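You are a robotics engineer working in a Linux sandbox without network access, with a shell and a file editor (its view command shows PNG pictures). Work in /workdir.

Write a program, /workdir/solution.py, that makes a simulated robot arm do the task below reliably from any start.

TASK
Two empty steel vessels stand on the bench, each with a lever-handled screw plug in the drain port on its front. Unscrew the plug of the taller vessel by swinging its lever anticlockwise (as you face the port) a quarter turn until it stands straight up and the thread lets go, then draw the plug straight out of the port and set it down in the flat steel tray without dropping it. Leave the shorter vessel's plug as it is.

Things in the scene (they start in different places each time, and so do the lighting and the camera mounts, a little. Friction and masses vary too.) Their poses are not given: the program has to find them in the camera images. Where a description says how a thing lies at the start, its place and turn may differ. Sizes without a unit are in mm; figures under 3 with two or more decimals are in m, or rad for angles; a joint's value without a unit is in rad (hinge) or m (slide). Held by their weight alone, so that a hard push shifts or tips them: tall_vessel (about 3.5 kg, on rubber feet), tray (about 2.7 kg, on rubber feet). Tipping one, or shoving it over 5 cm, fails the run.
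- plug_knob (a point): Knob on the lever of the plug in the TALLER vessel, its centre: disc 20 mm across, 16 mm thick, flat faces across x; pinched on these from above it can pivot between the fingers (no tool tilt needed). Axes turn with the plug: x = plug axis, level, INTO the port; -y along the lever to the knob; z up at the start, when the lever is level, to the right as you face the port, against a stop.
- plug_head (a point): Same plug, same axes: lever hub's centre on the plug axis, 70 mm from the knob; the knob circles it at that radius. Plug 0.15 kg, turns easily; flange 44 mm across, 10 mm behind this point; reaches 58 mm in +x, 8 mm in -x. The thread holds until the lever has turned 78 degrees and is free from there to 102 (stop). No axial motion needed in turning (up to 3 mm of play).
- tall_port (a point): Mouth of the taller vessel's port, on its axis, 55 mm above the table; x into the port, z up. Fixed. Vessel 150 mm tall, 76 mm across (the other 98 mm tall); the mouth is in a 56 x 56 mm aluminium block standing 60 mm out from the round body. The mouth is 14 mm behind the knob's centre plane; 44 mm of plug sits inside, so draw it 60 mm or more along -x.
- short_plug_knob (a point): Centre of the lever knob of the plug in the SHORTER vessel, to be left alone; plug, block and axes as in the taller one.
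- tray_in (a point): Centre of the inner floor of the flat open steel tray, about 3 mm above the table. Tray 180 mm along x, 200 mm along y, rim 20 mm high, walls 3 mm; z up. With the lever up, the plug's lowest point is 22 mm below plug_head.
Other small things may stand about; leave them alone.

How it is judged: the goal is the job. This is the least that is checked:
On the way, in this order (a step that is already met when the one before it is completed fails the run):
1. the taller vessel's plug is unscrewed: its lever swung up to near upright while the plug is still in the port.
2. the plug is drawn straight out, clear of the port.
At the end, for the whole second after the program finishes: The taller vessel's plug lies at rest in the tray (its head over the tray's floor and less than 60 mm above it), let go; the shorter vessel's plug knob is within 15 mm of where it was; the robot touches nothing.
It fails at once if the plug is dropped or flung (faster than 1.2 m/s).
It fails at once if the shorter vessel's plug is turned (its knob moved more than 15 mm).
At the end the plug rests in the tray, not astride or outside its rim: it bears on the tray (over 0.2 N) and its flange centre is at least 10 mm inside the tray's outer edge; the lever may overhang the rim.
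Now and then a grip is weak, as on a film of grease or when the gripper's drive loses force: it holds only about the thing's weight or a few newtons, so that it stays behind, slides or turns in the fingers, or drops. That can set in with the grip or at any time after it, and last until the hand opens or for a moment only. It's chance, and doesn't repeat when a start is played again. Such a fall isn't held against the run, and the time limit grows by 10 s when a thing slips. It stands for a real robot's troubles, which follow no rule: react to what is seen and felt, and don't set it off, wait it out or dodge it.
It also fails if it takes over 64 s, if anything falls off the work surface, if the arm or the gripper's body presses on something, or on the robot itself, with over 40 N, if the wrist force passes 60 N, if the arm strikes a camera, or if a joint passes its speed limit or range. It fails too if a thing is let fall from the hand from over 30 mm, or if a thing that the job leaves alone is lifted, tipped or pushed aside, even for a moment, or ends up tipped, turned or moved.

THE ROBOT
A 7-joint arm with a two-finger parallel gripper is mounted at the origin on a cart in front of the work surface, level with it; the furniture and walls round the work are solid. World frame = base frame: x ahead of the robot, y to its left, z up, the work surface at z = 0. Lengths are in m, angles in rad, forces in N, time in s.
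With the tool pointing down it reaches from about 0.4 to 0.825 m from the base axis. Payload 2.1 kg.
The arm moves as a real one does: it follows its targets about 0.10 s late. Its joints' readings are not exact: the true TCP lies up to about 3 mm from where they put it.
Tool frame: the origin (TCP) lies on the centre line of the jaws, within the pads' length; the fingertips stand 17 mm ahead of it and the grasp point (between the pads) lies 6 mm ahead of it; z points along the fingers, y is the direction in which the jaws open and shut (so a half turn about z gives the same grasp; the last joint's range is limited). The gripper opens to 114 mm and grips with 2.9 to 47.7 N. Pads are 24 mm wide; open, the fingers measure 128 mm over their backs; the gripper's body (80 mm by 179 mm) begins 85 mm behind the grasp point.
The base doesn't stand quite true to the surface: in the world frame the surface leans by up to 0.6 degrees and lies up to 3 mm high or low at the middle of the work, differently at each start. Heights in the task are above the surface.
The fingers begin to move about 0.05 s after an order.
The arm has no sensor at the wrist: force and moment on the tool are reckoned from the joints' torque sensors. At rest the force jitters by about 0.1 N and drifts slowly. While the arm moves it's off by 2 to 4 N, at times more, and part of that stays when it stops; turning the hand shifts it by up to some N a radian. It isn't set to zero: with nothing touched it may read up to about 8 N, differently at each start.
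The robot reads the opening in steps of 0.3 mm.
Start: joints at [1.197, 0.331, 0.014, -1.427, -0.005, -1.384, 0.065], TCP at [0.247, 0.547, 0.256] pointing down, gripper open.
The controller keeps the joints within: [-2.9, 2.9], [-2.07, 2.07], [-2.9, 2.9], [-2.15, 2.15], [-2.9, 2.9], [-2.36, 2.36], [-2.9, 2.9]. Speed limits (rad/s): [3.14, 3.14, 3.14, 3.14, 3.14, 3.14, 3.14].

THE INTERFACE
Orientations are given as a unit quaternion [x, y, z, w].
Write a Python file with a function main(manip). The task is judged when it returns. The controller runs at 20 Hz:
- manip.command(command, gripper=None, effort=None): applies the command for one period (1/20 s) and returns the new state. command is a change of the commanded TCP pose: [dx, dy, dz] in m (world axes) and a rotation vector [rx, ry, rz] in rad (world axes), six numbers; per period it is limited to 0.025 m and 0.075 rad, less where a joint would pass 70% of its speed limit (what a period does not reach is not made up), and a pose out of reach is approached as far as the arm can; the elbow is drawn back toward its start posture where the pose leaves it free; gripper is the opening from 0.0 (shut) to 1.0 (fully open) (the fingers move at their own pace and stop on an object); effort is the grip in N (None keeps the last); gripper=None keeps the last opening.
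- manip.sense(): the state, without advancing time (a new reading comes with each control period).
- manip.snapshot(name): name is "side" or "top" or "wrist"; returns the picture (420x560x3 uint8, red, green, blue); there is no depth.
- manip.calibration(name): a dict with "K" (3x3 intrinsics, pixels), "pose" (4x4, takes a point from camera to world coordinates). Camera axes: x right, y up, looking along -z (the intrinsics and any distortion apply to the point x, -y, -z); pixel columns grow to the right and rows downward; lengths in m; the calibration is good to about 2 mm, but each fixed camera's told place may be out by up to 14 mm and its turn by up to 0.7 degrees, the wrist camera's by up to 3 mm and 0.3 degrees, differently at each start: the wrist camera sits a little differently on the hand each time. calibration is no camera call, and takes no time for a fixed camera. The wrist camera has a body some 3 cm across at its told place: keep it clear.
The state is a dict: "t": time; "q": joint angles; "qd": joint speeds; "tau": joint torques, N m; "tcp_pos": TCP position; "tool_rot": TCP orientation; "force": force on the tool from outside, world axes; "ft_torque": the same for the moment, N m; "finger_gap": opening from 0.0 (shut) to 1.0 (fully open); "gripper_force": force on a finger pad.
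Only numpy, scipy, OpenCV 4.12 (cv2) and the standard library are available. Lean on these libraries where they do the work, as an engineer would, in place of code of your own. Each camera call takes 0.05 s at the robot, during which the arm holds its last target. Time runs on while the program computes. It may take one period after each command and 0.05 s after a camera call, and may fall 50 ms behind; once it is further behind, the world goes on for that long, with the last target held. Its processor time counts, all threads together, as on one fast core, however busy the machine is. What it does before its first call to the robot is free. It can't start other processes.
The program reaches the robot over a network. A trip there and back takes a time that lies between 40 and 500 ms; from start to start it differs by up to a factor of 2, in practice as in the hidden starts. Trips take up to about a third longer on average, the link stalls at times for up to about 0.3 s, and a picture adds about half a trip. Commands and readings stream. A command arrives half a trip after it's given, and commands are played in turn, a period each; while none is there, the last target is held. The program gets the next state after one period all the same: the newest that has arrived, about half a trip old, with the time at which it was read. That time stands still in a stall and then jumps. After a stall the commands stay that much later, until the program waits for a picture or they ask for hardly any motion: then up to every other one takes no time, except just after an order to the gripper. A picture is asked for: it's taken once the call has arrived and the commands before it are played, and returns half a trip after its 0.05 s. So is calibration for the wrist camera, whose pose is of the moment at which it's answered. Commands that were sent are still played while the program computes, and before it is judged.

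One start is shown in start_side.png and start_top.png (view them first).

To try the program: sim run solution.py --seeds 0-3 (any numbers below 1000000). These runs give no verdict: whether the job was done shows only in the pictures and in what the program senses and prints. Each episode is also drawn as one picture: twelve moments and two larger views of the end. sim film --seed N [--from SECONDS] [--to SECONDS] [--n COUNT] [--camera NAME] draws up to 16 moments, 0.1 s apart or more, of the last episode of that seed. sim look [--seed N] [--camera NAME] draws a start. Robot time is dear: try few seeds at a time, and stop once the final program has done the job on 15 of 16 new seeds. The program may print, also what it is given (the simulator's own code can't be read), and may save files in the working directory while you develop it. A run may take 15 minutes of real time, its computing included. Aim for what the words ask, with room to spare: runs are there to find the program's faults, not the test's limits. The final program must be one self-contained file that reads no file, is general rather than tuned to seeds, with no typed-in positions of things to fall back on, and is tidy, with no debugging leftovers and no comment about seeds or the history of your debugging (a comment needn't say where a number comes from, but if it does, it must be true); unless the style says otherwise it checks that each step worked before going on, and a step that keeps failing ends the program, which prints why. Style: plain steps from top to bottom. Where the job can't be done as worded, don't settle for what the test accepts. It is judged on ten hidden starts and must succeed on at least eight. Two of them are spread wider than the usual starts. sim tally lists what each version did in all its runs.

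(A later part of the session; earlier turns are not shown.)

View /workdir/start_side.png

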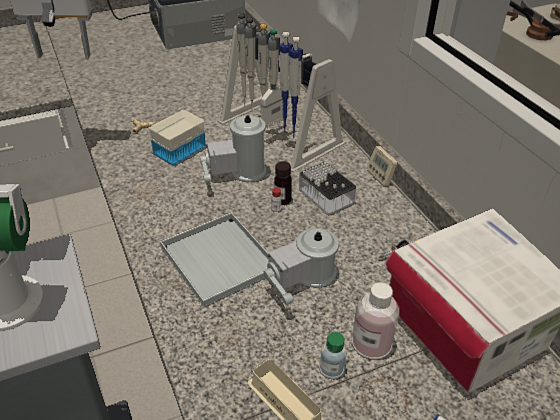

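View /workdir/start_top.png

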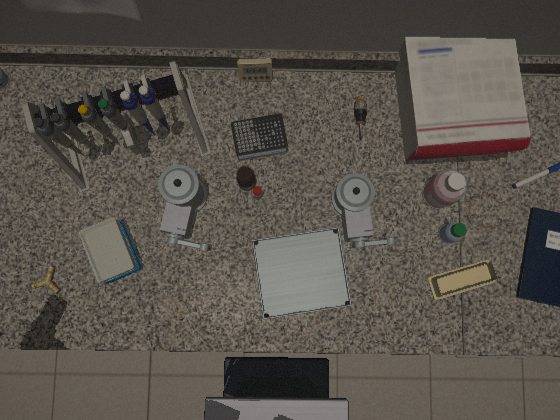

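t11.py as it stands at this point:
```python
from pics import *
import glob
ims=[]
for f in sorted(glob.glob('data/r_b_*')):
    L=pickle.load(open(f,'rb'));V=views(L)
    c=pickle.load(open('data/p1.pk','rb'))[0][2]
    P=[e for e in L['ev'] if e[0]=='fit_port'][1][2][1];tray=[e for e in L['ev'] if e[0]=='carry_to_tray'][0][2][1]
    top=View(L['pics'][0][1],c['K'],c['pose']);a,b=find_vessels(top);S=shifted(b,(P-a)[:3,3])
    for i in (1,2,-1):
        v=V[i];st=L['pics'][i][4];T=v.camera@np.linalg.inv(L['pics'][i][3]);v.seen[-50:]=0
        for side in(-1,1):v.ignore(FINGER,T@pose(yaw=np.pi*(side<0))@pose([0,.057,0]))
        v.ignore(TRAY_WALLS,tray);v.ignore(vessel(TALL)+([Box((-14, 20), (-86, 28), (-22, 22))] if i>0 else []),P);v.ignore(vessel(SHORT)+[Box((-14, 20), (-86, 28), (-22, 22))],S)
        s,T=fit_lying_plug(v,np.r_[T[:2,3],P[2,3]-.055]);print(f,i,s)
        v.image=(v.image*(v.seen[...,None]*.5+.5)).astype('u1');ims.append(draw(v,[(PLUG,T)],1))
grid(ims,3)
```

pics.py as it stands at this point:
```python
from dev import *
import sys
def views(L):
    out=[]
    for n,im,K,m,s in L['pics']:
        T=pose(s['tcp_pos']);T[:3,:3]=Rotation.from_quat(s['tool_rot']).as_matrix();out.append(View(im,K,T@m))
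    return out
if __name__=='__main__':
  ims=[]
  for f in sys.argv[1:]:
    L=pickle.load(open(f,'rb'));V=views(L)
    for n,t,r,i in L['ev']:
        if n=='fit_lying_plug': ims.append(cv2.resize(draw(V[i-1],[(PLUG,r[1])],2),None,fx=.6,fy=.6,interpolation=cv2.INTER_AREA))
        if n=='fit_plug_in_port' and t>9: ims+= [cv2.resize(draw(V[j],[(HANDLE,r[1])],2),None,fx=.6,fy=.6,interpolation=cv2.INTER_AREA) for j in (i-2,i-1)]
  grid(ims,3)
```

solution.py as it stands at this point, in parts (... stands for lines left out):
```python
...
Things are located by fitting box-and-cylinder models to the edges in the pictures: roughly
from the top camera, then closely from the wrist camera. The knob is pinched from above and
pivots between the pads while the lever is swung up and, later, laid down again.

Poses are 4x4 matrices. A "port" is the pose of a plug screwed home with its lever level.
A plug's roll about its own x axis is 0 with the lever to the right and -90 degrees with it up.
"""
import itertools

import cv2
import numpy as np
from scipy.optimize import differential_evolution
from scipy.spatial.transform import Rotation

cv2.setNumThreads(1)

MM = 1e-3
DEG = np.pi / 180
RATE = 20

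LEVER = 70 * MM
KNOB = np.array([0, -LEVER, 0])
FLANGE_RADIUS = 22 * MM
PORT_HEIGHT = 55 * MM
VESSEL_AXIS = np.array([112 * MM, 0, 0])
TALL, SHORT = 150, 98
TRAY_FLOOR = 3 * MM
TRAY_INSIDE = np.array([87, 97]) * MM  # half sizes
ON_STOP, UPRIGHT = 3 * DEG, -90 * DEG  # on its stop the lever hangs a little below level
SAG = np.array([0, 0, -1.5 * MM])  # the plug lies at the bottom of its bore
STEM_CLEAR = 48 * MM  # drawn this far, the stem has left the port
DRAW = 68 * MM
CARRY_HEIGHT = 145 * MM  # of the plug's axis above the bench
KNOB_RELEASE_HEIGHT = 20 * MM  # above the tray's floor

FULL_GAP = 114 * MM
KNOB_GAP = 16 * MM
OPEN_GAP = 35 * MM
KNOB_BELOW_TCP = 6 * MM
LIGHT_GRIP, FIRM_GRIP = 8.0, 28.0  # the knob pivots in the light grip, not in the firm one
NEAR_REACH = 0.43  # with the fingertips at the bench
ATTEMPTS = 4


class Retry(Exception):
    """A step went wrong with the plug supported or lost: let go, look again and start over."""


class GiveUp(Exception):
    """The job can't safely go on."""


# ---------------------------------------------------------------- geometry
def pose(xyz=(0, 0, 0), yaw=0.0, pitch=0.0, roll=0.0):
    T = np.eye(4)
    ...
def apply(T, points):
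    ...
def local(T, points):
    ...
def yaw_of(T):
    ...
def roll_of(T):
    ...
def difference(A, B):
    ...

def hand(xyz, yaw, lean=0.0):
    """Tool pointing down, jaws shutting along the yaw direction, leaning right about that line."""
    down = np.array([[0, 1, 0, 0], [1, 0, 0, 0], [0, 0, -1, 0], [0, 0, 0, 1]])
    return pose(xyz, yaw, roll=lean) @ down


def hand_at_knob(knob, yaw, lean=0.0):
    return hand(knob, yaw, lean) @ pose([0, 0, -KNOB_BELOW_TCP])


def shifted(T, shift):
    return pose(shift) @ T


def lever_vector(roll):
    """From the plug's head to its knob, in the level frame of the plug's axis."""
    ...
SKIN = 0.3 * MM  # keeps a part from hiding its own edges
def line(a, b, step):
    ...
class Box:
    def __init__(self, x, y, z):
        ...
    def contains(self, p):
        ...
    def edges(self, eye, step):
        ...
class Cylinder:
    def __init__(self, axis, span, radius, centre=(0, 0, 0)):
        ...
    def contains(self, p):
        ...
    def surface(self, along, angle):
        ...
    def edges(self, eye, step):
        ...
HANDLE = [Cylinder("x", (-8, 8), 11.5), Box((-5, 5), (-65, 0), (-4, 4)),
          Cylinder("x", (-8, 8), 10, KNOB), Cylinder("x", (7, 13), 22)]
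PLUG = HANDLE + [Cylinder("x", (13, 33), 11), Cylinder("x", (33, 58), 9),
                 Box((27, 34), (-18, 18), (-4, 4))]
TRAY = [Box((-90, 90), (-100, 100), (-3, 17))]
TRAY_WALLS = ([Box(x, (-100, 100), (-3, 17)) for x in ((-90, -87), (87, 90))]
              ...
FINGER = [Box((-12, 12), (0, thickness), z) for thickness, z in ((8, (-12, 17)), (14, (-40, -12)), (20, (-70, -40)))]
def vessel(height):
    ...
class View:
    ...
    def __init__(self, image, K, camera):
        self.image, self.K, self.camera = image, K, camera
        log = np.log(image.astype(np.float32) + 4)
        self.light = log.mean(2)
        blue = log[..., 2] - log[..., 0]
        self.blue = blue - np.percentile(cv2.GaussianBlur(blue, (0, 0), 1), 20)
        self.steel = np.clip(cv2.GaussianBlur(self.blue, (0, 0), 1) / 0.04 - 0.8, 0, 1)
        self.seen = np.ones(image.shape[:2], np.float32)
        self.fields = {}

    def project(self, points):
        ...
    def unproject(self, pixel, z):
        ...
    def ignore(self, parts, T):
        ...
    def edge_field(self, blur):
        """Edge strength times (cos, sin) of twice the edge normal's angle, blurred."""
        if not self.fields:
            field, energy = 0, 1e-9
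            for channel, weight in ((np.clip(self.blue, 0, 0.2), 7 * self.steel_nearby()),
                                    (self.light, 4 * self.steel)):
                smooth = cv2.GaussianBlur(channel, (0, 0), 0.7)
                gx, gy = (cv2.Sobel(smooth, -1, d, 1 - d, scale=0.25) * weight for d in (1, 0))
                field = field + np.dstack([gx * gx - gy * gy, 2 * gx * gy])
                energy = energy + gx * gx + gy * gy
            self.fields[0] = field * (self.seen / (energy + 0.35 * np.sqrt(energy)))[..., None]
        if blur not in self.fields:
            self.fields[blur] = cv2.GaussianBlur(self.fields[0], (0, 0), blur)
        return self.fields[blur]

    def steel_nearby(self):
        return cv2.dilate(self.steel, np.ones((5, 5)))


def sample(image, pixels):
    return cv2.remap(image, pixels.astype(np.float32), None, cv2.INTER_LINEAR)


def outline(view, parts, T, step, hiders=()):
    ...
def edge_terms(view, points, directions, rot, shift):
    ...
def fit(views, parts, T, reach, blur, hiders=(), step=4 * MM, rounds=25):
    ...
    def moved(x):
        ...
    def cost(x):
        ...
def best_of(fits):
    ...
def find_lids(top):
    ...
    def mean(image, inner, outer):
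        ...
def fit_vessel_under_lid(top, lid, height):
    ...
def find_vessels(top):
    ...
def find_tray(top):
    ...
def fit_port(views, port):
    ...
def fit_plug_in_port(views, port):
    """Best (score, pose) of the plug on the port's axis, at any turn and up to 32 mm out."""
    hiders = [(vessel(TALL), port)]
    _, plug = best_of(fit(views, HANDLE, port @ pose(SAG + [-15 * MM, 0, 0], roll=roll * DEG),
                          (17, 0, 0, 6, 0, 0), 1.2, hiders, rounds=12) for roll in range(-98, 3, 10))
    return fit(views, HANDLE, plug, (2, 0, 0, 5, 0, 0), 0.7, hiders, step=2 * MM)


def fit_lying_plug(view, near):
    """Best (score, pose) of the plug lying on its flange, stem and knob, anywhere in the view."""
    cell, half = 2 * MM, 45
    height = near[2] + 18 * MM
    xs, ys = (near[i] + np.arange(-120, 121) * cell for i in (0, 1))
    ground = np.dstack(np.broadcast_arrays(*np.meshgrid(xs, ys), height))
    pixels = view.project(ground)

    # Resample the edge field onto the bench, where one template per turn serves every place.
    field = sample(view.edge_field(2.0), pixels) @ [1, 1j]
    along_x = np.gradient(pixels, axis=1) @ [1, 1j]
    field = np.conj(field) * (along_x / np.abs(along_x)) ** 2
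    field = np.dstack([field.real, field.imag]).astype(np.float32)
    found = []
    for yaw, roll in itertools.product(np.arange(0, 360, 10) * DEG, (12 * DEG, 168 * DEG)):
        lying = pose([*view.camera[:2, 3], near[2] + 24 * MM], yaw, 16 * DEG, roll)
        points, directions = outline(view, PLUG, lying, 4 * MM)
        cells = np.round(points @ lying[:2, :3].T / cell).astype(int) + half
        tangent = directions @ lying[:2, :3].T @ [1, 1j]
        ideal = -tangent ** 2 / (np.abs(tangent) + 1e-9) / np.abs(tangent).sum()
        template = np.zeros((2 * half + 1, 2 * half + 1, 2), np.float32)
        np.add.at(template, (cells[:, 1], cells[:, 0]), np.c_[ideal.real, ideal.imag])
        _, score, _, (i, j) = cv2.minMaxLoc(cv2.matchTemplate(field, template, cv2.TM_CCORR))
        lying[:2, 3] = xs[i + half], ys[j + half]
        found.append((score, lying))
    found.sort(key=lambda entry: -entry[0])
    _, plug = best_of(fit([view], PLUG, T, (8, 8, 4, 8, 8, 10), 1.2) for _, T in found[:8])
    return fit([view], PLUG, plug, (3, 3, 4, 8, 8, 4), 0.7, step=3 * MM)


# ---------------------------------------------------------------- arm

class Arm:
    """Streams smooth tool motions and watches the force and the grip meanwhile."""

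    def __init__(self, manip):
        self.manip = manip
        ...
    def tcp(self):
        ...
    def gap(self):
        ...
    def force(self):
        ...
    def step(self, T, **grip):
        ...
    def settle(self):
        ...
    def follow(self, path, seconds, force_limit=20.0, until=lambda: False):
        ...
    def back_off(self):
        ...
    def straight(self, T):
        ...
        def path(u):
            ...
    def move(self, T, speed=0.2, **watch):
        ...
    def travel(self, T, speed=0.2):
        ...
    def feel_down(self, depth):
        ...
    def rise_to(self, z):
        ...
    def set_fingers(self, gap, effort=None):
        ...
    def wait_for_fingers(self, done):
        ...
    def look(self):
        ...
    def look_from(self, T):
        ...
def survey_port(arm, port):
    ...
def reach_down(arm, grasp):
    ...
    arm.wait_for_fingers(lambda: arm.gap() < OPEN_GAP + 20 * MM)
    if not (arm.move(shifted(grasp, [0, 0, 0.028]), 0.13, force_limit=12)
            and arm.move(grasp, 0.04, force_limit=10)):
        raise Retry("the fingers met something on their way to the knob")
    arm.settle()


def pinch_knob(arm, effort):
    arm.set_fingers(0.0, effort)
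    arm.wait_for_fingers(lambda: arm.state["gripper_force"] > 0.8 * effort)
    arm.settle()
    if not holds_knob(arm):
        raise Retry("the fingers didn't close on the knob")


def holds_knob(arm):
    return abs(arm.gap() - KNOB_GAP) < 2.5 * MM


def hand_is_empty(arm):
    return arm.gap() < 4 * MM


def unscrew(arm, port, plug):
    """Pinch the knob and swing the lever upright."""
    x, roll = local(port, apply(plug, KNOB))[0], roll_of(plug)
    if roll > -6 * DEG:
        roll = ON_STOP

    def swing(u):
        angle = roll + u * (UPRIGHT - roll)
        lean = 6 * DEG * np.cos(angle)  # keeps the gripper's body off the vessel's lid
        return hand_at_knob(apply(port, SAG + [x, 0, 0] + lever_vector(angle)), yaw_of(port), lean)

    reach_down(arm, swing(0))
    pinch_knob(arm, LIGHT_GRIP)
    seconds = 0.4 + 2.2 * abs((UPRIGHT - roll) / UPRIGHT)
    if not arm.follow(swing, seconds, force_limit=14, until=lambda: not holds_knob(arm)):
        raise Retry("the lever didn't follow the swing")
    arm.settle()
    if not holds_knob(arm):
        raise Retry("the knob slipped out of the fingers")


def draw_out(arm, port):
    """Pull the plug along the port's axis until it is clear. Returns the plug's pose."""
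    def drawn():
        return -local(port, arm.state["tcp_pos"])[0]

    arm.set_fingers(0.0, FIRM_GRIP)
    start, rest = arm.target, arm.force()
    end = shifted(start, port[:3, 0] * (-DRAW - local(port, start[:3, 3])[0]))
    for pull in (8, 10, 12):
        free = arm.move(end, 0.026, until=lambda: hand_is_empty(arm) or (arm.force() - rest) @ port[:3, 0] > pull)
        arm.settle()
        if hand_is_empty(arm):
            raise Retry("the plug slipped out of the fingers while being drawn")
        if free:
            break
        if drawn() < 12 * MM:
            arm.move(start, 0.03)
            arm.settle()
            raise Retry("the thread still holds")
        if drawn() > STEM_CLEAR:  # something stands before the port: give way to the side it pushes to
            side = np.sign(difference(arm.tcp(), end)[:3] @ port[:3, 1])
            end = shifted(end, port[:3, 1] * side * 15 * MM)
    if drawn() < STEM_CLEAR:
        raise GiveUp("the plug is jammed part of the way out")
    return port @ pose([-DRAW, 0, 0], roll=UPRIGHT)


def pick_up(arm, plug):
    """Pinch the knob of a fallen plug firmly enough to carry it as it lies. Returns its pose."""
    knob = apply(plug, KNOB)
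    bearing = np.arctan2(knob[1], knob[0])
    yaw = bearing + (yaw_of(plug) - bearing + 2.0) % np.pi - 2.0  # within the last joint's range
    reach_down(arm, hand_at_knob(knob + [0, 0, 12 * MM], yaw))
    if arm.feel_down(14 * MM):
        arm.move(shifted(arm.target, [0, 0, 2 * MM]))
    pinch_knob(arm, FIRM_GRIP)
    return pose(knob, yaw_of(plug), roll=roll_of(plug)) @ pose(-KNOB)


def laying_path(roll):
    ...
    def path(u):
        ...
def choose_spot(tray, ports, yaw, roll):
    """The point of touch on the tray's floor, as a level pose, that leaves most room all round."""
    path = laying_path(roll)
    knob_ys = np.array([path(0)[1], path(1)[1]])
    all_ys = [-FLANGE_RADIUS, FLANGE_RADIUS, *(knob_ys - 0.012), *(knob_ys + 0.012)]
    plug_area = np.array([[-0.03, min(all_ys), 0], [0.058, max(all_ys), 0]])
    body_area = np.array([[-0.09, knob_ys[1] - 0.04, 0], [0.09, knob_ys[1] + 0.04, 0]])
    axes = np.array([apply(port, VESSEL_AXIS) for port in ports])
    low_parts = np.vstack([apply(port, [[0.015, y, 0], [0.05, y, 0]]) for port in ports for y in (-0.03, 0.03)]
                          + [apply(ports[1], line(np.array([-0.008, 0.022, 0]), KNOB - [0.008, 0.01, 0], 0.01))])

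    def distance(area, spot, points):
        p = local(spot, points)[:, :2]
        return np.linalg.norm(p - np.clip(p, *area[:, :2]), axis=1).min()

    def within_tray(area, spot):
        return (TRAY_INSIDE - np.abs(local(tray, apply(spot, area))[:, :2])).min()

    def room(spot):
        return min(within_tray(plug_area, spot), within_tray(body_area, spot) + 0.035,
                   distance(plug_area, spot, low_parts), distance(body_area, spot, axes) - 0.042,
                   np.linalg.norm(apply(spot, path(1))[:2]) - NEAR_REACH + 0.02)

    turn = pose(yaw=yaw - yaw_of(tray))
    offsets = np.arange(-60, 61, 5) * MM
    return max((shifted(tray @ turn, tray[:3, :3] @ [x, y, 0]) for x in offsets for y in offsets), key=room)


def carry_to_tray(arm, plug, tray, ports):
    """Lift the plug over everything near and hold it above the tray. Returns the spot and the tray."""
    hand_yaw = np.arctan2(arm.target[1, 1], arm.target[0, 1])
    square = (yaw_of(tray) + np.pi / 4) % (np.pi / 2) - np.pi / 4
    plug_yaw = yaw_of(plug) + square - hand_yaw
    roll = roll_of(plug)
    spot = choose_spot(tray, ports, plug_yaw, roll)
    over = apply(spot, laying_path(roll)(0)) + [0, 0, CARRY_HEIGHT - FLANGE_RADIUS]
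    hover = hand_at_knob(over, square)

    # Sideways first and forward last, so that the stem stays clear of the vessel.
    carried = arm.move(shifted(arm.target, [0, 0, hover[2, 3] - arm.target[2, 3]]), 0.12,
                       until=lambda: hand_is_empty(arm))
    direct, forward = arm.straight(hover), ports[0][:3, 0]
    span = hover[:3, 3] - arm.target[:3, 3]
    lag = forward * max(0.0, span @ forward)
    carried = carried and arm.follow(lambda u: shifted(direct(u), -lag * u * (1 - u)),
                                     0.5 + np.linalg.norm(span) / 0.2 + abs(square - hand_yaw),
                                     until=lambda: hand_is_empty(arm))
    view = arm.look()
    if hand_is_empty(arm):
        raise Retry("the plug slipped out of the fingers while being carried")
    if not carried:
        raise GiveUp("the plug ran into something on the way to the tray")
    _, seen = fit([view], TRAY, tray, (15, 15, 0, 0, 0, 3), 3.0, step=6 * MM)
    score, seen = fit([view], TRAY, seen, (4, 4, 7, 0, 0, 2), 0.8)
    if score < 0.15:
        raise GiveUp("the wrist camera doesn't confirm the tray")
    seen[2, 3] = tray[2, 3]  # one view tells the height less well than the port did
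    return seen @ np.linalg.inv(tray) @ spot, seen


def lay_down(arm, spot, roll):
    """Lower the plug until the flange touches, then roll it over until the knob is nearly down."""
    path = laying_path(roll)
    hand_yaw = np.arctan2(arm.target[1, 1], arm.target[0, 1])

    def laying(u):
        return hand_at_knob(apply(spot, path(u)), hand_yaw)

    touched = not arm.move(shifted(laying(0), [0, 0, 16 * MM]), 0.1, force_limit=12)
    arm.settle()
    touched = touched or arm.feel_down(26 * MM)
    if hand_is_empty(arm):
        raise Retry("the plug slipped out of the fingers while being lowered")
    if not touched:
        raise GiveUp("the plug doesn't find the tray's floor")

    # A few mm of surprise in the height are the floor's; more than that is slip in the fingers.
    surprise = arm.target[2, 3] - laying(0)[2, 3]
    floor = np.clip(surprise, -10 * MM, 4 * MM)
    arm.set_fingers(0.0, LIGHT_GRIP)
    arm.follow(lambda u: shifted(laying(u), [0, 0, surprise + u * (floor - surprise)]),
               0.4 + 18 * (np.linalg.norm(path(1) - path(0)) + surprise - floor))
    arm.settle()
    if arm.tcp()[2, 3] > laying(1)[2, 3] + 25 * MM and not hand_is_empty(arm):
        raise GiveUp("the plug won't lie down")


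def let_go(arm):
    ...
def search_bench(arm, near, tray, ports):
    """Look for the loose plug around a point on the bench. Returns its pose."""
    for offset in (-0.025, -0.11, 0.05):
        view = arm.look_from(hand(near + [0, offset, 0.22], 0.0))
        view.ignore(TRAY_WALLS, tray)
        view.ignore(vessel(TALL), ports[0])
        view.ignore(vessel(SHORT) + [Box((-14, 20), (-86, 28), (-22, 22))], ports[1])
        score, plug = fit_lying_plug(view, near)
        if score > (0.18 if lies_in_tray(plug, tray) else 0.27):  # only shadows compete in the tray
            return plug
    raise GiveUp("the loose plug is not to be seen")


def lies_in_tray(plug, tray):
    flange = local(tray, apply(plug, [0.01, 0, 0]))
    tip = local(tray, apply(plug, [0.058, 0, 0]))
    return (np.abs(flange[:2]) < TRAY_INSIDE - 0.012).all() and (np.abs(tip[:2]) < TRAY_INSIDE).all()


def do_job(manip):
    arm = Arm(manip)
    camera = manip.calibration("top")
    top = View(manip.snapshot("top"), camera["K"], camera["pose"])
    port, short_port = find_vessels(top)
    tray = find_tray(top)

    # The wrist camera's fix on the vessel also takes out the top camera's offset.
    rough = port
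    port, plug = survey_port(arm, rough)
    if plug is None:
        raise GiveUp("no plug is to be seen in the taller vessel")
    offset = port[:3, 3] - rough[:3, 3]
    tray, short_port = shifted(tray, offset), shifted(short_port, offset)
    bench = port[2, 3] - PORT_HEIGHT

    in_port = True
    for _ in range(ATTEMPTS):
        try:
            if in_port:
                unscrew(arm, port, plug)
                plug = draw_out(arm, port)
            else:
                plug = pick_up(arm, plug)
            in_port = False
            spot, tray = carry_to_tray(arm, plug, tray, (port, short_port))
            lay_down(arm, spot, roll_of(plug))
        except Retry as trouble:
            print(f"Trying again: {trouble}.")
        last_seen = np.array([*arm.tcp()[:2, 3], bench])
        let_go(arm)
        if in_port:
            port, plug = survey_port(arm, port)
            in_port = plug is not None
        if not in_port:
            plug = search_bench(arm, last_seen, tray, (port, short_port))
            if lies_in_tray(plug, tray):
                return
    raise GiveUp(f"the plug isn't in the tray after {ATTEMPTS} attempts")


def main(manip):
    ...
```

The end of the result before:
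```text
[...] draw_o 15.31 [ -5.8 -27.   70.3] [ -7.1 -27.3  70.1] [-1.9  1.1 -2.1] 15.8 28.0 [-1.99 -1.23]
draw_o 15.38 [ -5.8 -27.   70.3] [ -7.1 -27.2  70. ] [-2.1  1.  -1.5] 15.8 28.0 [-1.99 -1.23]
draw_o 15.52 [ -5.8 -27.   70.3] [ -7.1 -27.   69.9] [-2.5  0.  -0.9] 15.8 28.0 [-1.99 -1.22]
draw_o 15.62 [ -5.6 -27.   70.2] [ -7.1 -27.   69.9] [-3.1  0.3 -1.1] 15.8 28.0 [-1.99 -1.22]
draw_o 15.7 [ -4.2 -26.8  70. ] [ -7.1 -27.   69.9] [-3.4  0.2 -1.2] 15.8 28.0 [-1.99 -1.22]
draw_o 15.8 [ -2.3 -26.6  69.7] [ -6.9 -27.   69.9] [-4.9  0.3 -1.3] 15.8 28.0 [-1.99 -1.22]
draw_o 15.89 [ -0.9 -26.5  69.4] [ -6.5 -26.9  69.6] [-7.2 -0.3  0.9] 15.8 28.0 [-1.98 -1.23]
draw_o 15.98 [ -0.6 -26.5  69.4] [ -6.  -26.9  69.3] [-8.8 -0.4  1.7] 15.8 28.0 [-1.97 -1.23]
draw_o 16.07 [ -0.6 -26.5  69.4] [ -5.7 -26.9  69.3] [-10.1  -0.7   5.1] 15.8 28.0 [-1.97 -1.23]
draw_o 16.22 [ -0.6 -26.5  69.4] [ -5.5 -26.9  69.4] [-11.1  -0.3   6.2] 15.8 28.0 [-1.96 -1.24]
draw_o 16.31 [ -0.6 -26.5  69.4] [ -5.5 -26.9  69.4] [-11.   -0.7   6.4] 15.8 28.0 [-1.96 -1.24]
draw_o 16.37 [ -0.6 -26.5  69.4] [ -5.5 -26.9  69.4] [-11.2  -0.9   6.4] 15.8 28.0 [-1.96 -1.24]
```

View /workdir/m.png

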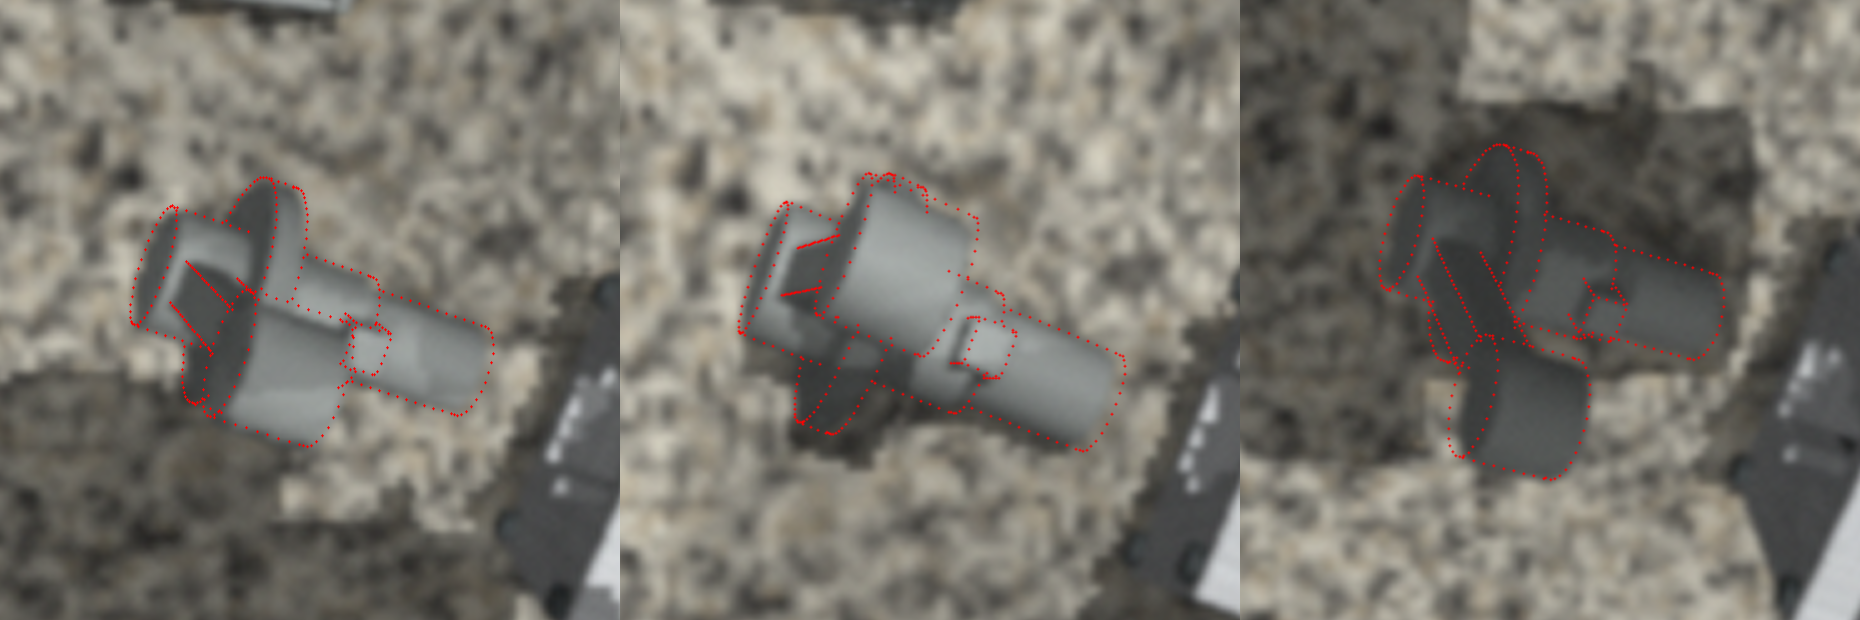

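```bash
cd /workdir; python3 - <<'E'
s=open('solution.py').read()
def rep(a,b):
    global s
    assert s.count(a)==1,a
    s=s.replace(a,b)
def between(a,b,new):
    global s
    i=s.index(a);j=s.index(b,i);s=s[:i]+new+s[j:]
rep('import itertools\n','import itertools\nfrom collections import namedtuple\n')
rep('''FLANGE_RADIUS = 22 * MM
''','''FLANGE_RADIUS = 22 * MM
TIP = np.array([58 * MM, 0, 0])
# How a loose plug comes to rest, as (head height, pitch, roll): on either side, lever up, on its hub.
RESTS = [(24 * MM, 16 * DEG, 12 * DEG), (24 * MM, 16 * DEG, 168 * DEG),
         (23 * MM, 10 * DEG, -90 * DEG), (8 * MM, -90 * DEG, 0.0)]
''')
rep('''KNOB_GAP = 16 * MM
''','''KNOB_GAP, STEM_GAP = 16 * MM, 18 * MM
''')
rep('KNOB_BELOW_TCP = 6','GRASP_POINT = 6');rep('-KNOB_BELOW_TCP','-GRASP_POINT')
s=s.replace('hand_at_knob','hand_around')
rep('def hand_around(knob, yaw, lean=0.0):\n    return hand(knob,','def hand_around(point, yaw, lean=0.0):\n    """The same, with the point between the pads."""\n    return hand(point,')
rep('''

class Retry(''','''
# The plug in the hand, in a level frame turned by `yaw` with its origin where the plug will touch down:
# path(0..1) is the grasp point's way from there until release, and `across` the y range swept meanwhile.
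Load = namedtuple("Load", "yaw path across")


class Retry(''')
between('def fit_lying_plug','# ---------------------------------------------------------------- arm','''def fit_loose_plug(view, near):
    """Best (score, pose) of the plug at rest within about 15 cm of a point on the bench."""
    cell, half = 2 * MM, 45
    xs, ys = (near[i] + np.arange(-120, 121) * cell for i in (0, 1))
    pixels = view.project(np.dstack(np.broadcast_arrays(*np.meshgrid(xs, ys), near[2] + 20 * MM)))

    # Resample the edge field onto the bench, where one template per turn serves every place.
    along_x = np.gradient(pixels, axis=1) @ [1, 1j]
    field = sample(view.edge_field(2.0), pixels) @ [1, -1j] * (along_x / np.abs(along_x)) ** 2
    field = np.dstack([field.real, field.imag]).astype(np.float32)

    def match(yaw, height, pitch, roll):
        plug = pose([*view.camera[:2, 3], near[2] + height], yaw, pitch, roll)
        points, directions = outline(view, PLUG, plug, 4 * MM)
        cells = np.round(points @ plug[:2, :3].T / cell).astype(int) + half
        tangent = directions @ plug[:2, :3].T @ [1, 1j]
        ideal = -tangent ** 2 / (np.abs(tangent) + 1e-9) / np.abs(tangent).sum()
        template = np.zeros((2 * half + 1, 2 * half + 1, 2), np.float32)
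        np.add.at(template, (cells[:, 1], cells[:, 0]), np.c_[ideal.real, ideal.imag])
        _, score, _, (i, j) = cv2.minMaxLoc(cv2.matchTemplate(field, template, cv2.TM_CCORR))
        plug[:2, 3] = xs[i + half], ys[j + half]
        return score, plug

    def refine(plug, *settings):
        """The fit's score is marked down for any of the outline that doesn't lie on steel."""
        score, plug = fit([view], PLUG, plug, *settings)
        points = apply(plug, outline(view, PLUG, plug, 4 * MM)[0])
        return score * sample(view.near_steel, view.project(points)[None]).mean() ** 2, plug

    fits = []
    for rest in RESTS:
        matches = sorted((match(yaw * DEG, *rest) for yaw in range(0, 360, 12)), key=lambda entry: -entry[0])
        fits += [refine(plug, (7, 7, 7, 8, 8, 10), 1.2) for _, plug in matches[:3]]
    return refine(best_of(fits)[1], (3, 3, 3, 8, 8, 4), 0.7)


''')
rep('7 * self.steel_nearby()','7 * self.near_steel')
rep('''
    def steel_nearby(self):
        return cv2.dilate(self.steel, np.ones((5, 5)))
''','')
rep('''        self.seen = np.ones''','''        self.near_steel = cv2.dilate(self.steel, np.ones((5, 5)))
        self.seen = np.ones''')
rep('fit_lying_plug(view, near)','fit_loose_plug(view, near)')
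between('def pinch_knob','def hand_is_empty','''def pinch(arm, width, effort):
    arm.set_fingers(0.0, effort)
    arm.wait_for_fingers(lambda: arm.state["gripper_force"] > 0.8 * effort)
    arm.settle()
    if not holds(arm, width):
        raise Retry("the fingers didn't close on the plug as they should")


def holds(arm, width):
    return abs(arm.gap() - width) < 2.5 * MM


''')
rep('pinch_knob(arm, LIGHT_GRIP)','pinch(arm, KNOB_GAP, LIGHT_GRIP)')
s=s.replace('holds_knob(arm)','holds(arm, KNOB_GAP)')
rep('''until it is clear. Returns the plug's pose."""''','''until it is clear. Returns the Load."""''')
rep('''        if drawn() < 12 * MM:
            arm.move(start, 0.03)
''','''        if drawn() < 18 * MM:
            arm.move(start, 0.012, force_limit=4)
''')
rep("return port @ pose([-DRAW, 0, 0], roll=UPRIGHT)","return held_by_knob(yaw_of(port), UPRIGHT)")
between('def pick_up','    axes = np.array([apply(port','''def pick_up(arm, plug, port):
    """Take a fallen plug firmly enough to carry it the way it rests. Returns the Load."""
    standing = plug[2, 0] > 0.7
    if standing:
        point, width = apply(plug, TIP - [9 * MM, 0, 0]), STEM_GAP
        height = np.array([0, 0, TIP[0] - MM])
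        load = Load(np.arctan2(-plug[0, 1], plug[1, 1]), lambda u: height, (-LEVER - 0.012, FLANGE_RADIUS))
    else:
        point, width = apply(plug, KNOB), KNOB_GAP
        load = held_by_knob(yaw_of(plug), roll_of(plug))
    bearing = np.arctan2(point[1], point[0])
    yaw = bearing + (load.yaw - bearing + 2.0) % np.pi - 2.0  # within the last joint's range
    if standing or point[2] > plug[2, 3]:
        reach_down(arm, hand_around(point, yaw))
    else:  # the knob lies on the bench, so the fingertips must go nearly that low
        reach_down(arm, hand_around(point + [0, 0, 12 * MM], yaw))
        if arm.feel_down(14 * MM):
            arm.move(shifted(arm.target, [0, 0, 2 * MM]))
    pinch(arm, width, FIRM_GRIP)
    if not standing and np.linalg.norm(local(port, apply(plug, TIP))[:2] - [0.02, 0]) < 0.04:
        arm.move(shifted(arm.target, port[:3, :3] @ [-0.02, 0, 0.003]), 0.03, force_limit=8)  # from under the block
    return load


def held_by_knob(yaw, roll):
    """The Load that touches down on its flange and then rolls over until the knob is nearly down."""
    lying = np.arcsin((FLANGE_RADIUS - KNOB_RELEASE_HEIGHT) / LEVER)
    last = max(roll, lying) if roll > UPRIGHT - 20 * DEG else min(roll, -np.pi - lying)

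    def path(u):
        angle = roll + u * (last - roll)
        return lever_vector(angle) + FLANGE_RADIUS * np.array([0, roll - angle, 1])
    return Load(yaw, path, (min(-FLANGE_RADIUS, path(1)[1] - 0.012), max(FLANGE_RADIUS, path(1)[1] + 0.012)))


def choose_spot(tray, ports, load):
    """The point of touch on the tray's floor, as a level pose, that leaves most room all round."""
    release = load.path(1)
    plug_area = np.array([[-0.03, load.across[0], 0], [TIP[0], load.across[1], 0]])
    body_area = release + [[-0.09, -0.04, 0], [0.09, 0.04, 0]]
''')
rep('apply(spot, path(1))[:2]','apply(spot, release)[:2]')
rep('turn = pose(yaw=yaw - yaw_of(tray))','turn = pose(yaw=load.yaw - yaw_of(tray))')
between('def carry_to_tray','    hover = hand','''def carry_to_tray(arm, load, tray, ports):
    """Lift the plug over everything near and hold it above the tray. Returns the spot and the tray."""
    hand_yaw = jaw_yaw(arm.target)
    square = (yaw_of(tray) + np.pi / 4) % (np.pi / 2) - np.pi / 4
    spot = choose_spot(tray, ports, load._replace(yaw=load.yaw + square - hand_yaw))
    over = apply(spot, load.path(0)) + [0, 0, CARRY_HEIGHT]
''')
rep("CARRY_HEIGHT = 145 * MM  # of the plug's axis above the bench","CARRY_HEIGHT = 123 * MM  # of the plug's lowest point")
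between('def lay_down','    touched = not','''def lay_down(arm, load, spot):
    """Lower the plug until it touches, then bring it to its resting pose."""
    hand_yaw = jaw_yaw(arm.target)

    def laying(u):
        return hand_around(apply(spot, load.path(u)), hand_yaw)

''')
rep('np.linalg.norm(path(1) - path(0))','np.linalg.norm(load.path(1) - load.path(0))')
rep('''def shifted(''','''def jaw_yaw(tool):
    return np.arctan2(tool[1, 1], tool[0, 1])


def shifted(''')
rep('apply(plug, [0.058, 0, 0])','apply(plug, TIP)')
rep('plug = draw_out(arm, port)','load = draw_out(arm, port)')
rep('plug = pick_up(arm, plug)','load = pick_up(arm, plug, port)')
rep('carry_to_tray(arm, plug, tray, (','carry_to_tray(arm, load, tray, (')
rep('lay_down(arm, spot, roll_of(plug))','lay_down(arm, load, spot)')
rep('0.18 if lies_in_tray(plug, tray) else 0.27','0.18 if lies_in_tray(plug, tray) else 0.22')
open('solution.py','w').write(s)
E
sed -i 's/fit_lying_plug/fit_loose_plug/; s/pinch_knob/pinch/' harness.py; sed -i "s/n=='fit_lying_plug'/n in('fit_lying_plug','fit_loose_plug')/" pics.py
cat > t11.py <<'E'
from pics import *
import glob,time
from multiprocessing import Pool
def job(a):
    f,i=a
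    L=pickle.load(open(f,'rb'));V=views(L)
    c=pickle.load(open('data/p1.pk','rb'))[0][2]
    P=[e for e in L['ev'] if e[0]=='fit_port'][1][2][1]
    top=View(L['pics'][0][1],c['K'],c['pose']);a,b=find_vessels(top);S=shifted(b,(P-a)[:3,3]);tray=([e[2][1] for e in L['ev'] if e[0]=='carry_to_tray']+[shifted(find_tray(top),(P-a)[:3,3])])[0]
    v=V[i];T=v.camera@np.linalg.inv(L['pics'][i][3]);v.seen[-50:]=0
    for side in(-1,1):v.ignore(FINGER,T@pose(yaw=np.pi*(side<0))@pose([0,.057,0]))
    v.ignore(TRAY_WALLS,tray);v.ignore(vessel(TALL)+([Box((-14, 20), (-86, 28), (-22, 22))] if i>0 else []),P);v.ignore(vessel(SHORT)+[Box((-14, 20), (-86, 28), (-22, 22))],S)
    t=time.time();s,T=fit_loose_plug(v,np.r_[T[:2,3]+[0,.04],P[2,3]-.055]);print(f,i,round(s,3),T[:3,3],T[2,:3],round(time.time()-t,1))
    return draw(v,[(PLUG,T)],2)[::2,::2]
J=[(f,i) for f in sorted(glob.glob('data/r_[bcf]_*')) for i in (1,-1)]+[(f,i) for f in sorted(glob.glob('data/r_[de]_*')) for i in (-3,-2,-1)]
grid(Pool(4).map(job,J),4)
E
python3 t11.py
```

View /workdir/m.png

```text
data/r_b_3957.pk 1 0.187 [ 0.2472 -0.1109  0.0256] [-0.0744 -0.9959  0.0521] 3.5
data/r_b_6048.pk 1 0.193 [0.7223 0.0055 0.0183] [-0.196   0.1075 -0.9747] 3.4
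data/r_f_4293.pk 1 0.11 [0.2594 0.2123 0.0274] [-0.1464 -0.0166 -0.9891] 3.3
data/r_d_5263.pk -1 0.434 [ 0.4859  0.1888 -0.0005] [ 0.9988 -0.0269 -0.0408] 3.3
data/r_b_3957.pk -1 0.456 [0.4158 0.1574 0.0219] [-0.2566  0.2356  0.9374] 4.3
data/r_c_4769.pk 1 0.024 [0.502  0.3546 0.0108] [-0.009   0.1375  0.9905] 3.4
data/r_f_4293.pk -1 0.397 [ 0.4938 -0.0366  0.0308] [-0.2548  0.1892  0.9483] 3.2
data/r_e_5520.pk -3 0.119 [ 0.4322 -0.0729  0.0324] [-0.1971 -0.0482 -0.9792] 3.9
data/r_b_5053.pk -1 0.387 [0.5654 0.0307 0.0243] [-0.2668  0.2038  0.942 ] 3.8
data/r_b_6048.pk -1 0.401 [0.4616 0.1397 0.0275] [-0.2653  0.1943  0.9444] 3.5
data/r_d_5263.pk -3 0.458 [0.4864 0.1913 0.0032] [ 0.9979 -0.0274 -0.0588] 4.0
data/r_e_5520.pk -2 0.332 [ 0.4964 -0.1374  0.013 ] [-0.1695 -0.9854 -0.015 ] 3.3
data/r_b_5053.pk 1 0.051 [0.4963 0.3312 0.0172] [-0.0097  0.012   0.9999] 4.5
data/r_c_4769.pk -1 0.432 [0.4467 0.0348 0.0217] [-0.2544  0.141   0.9568] 3.3
data/r_d_5263.pk -2 0.459 [0.486  0.1929 0.0021] [ 0.9995 -0.012  -0.0276] 3.7
data/r_e_5520.pk -1 0.337 [ 0.4974 -0.143   0.0136] [-0.1788 -0.9839  0.0046] 3.3
```

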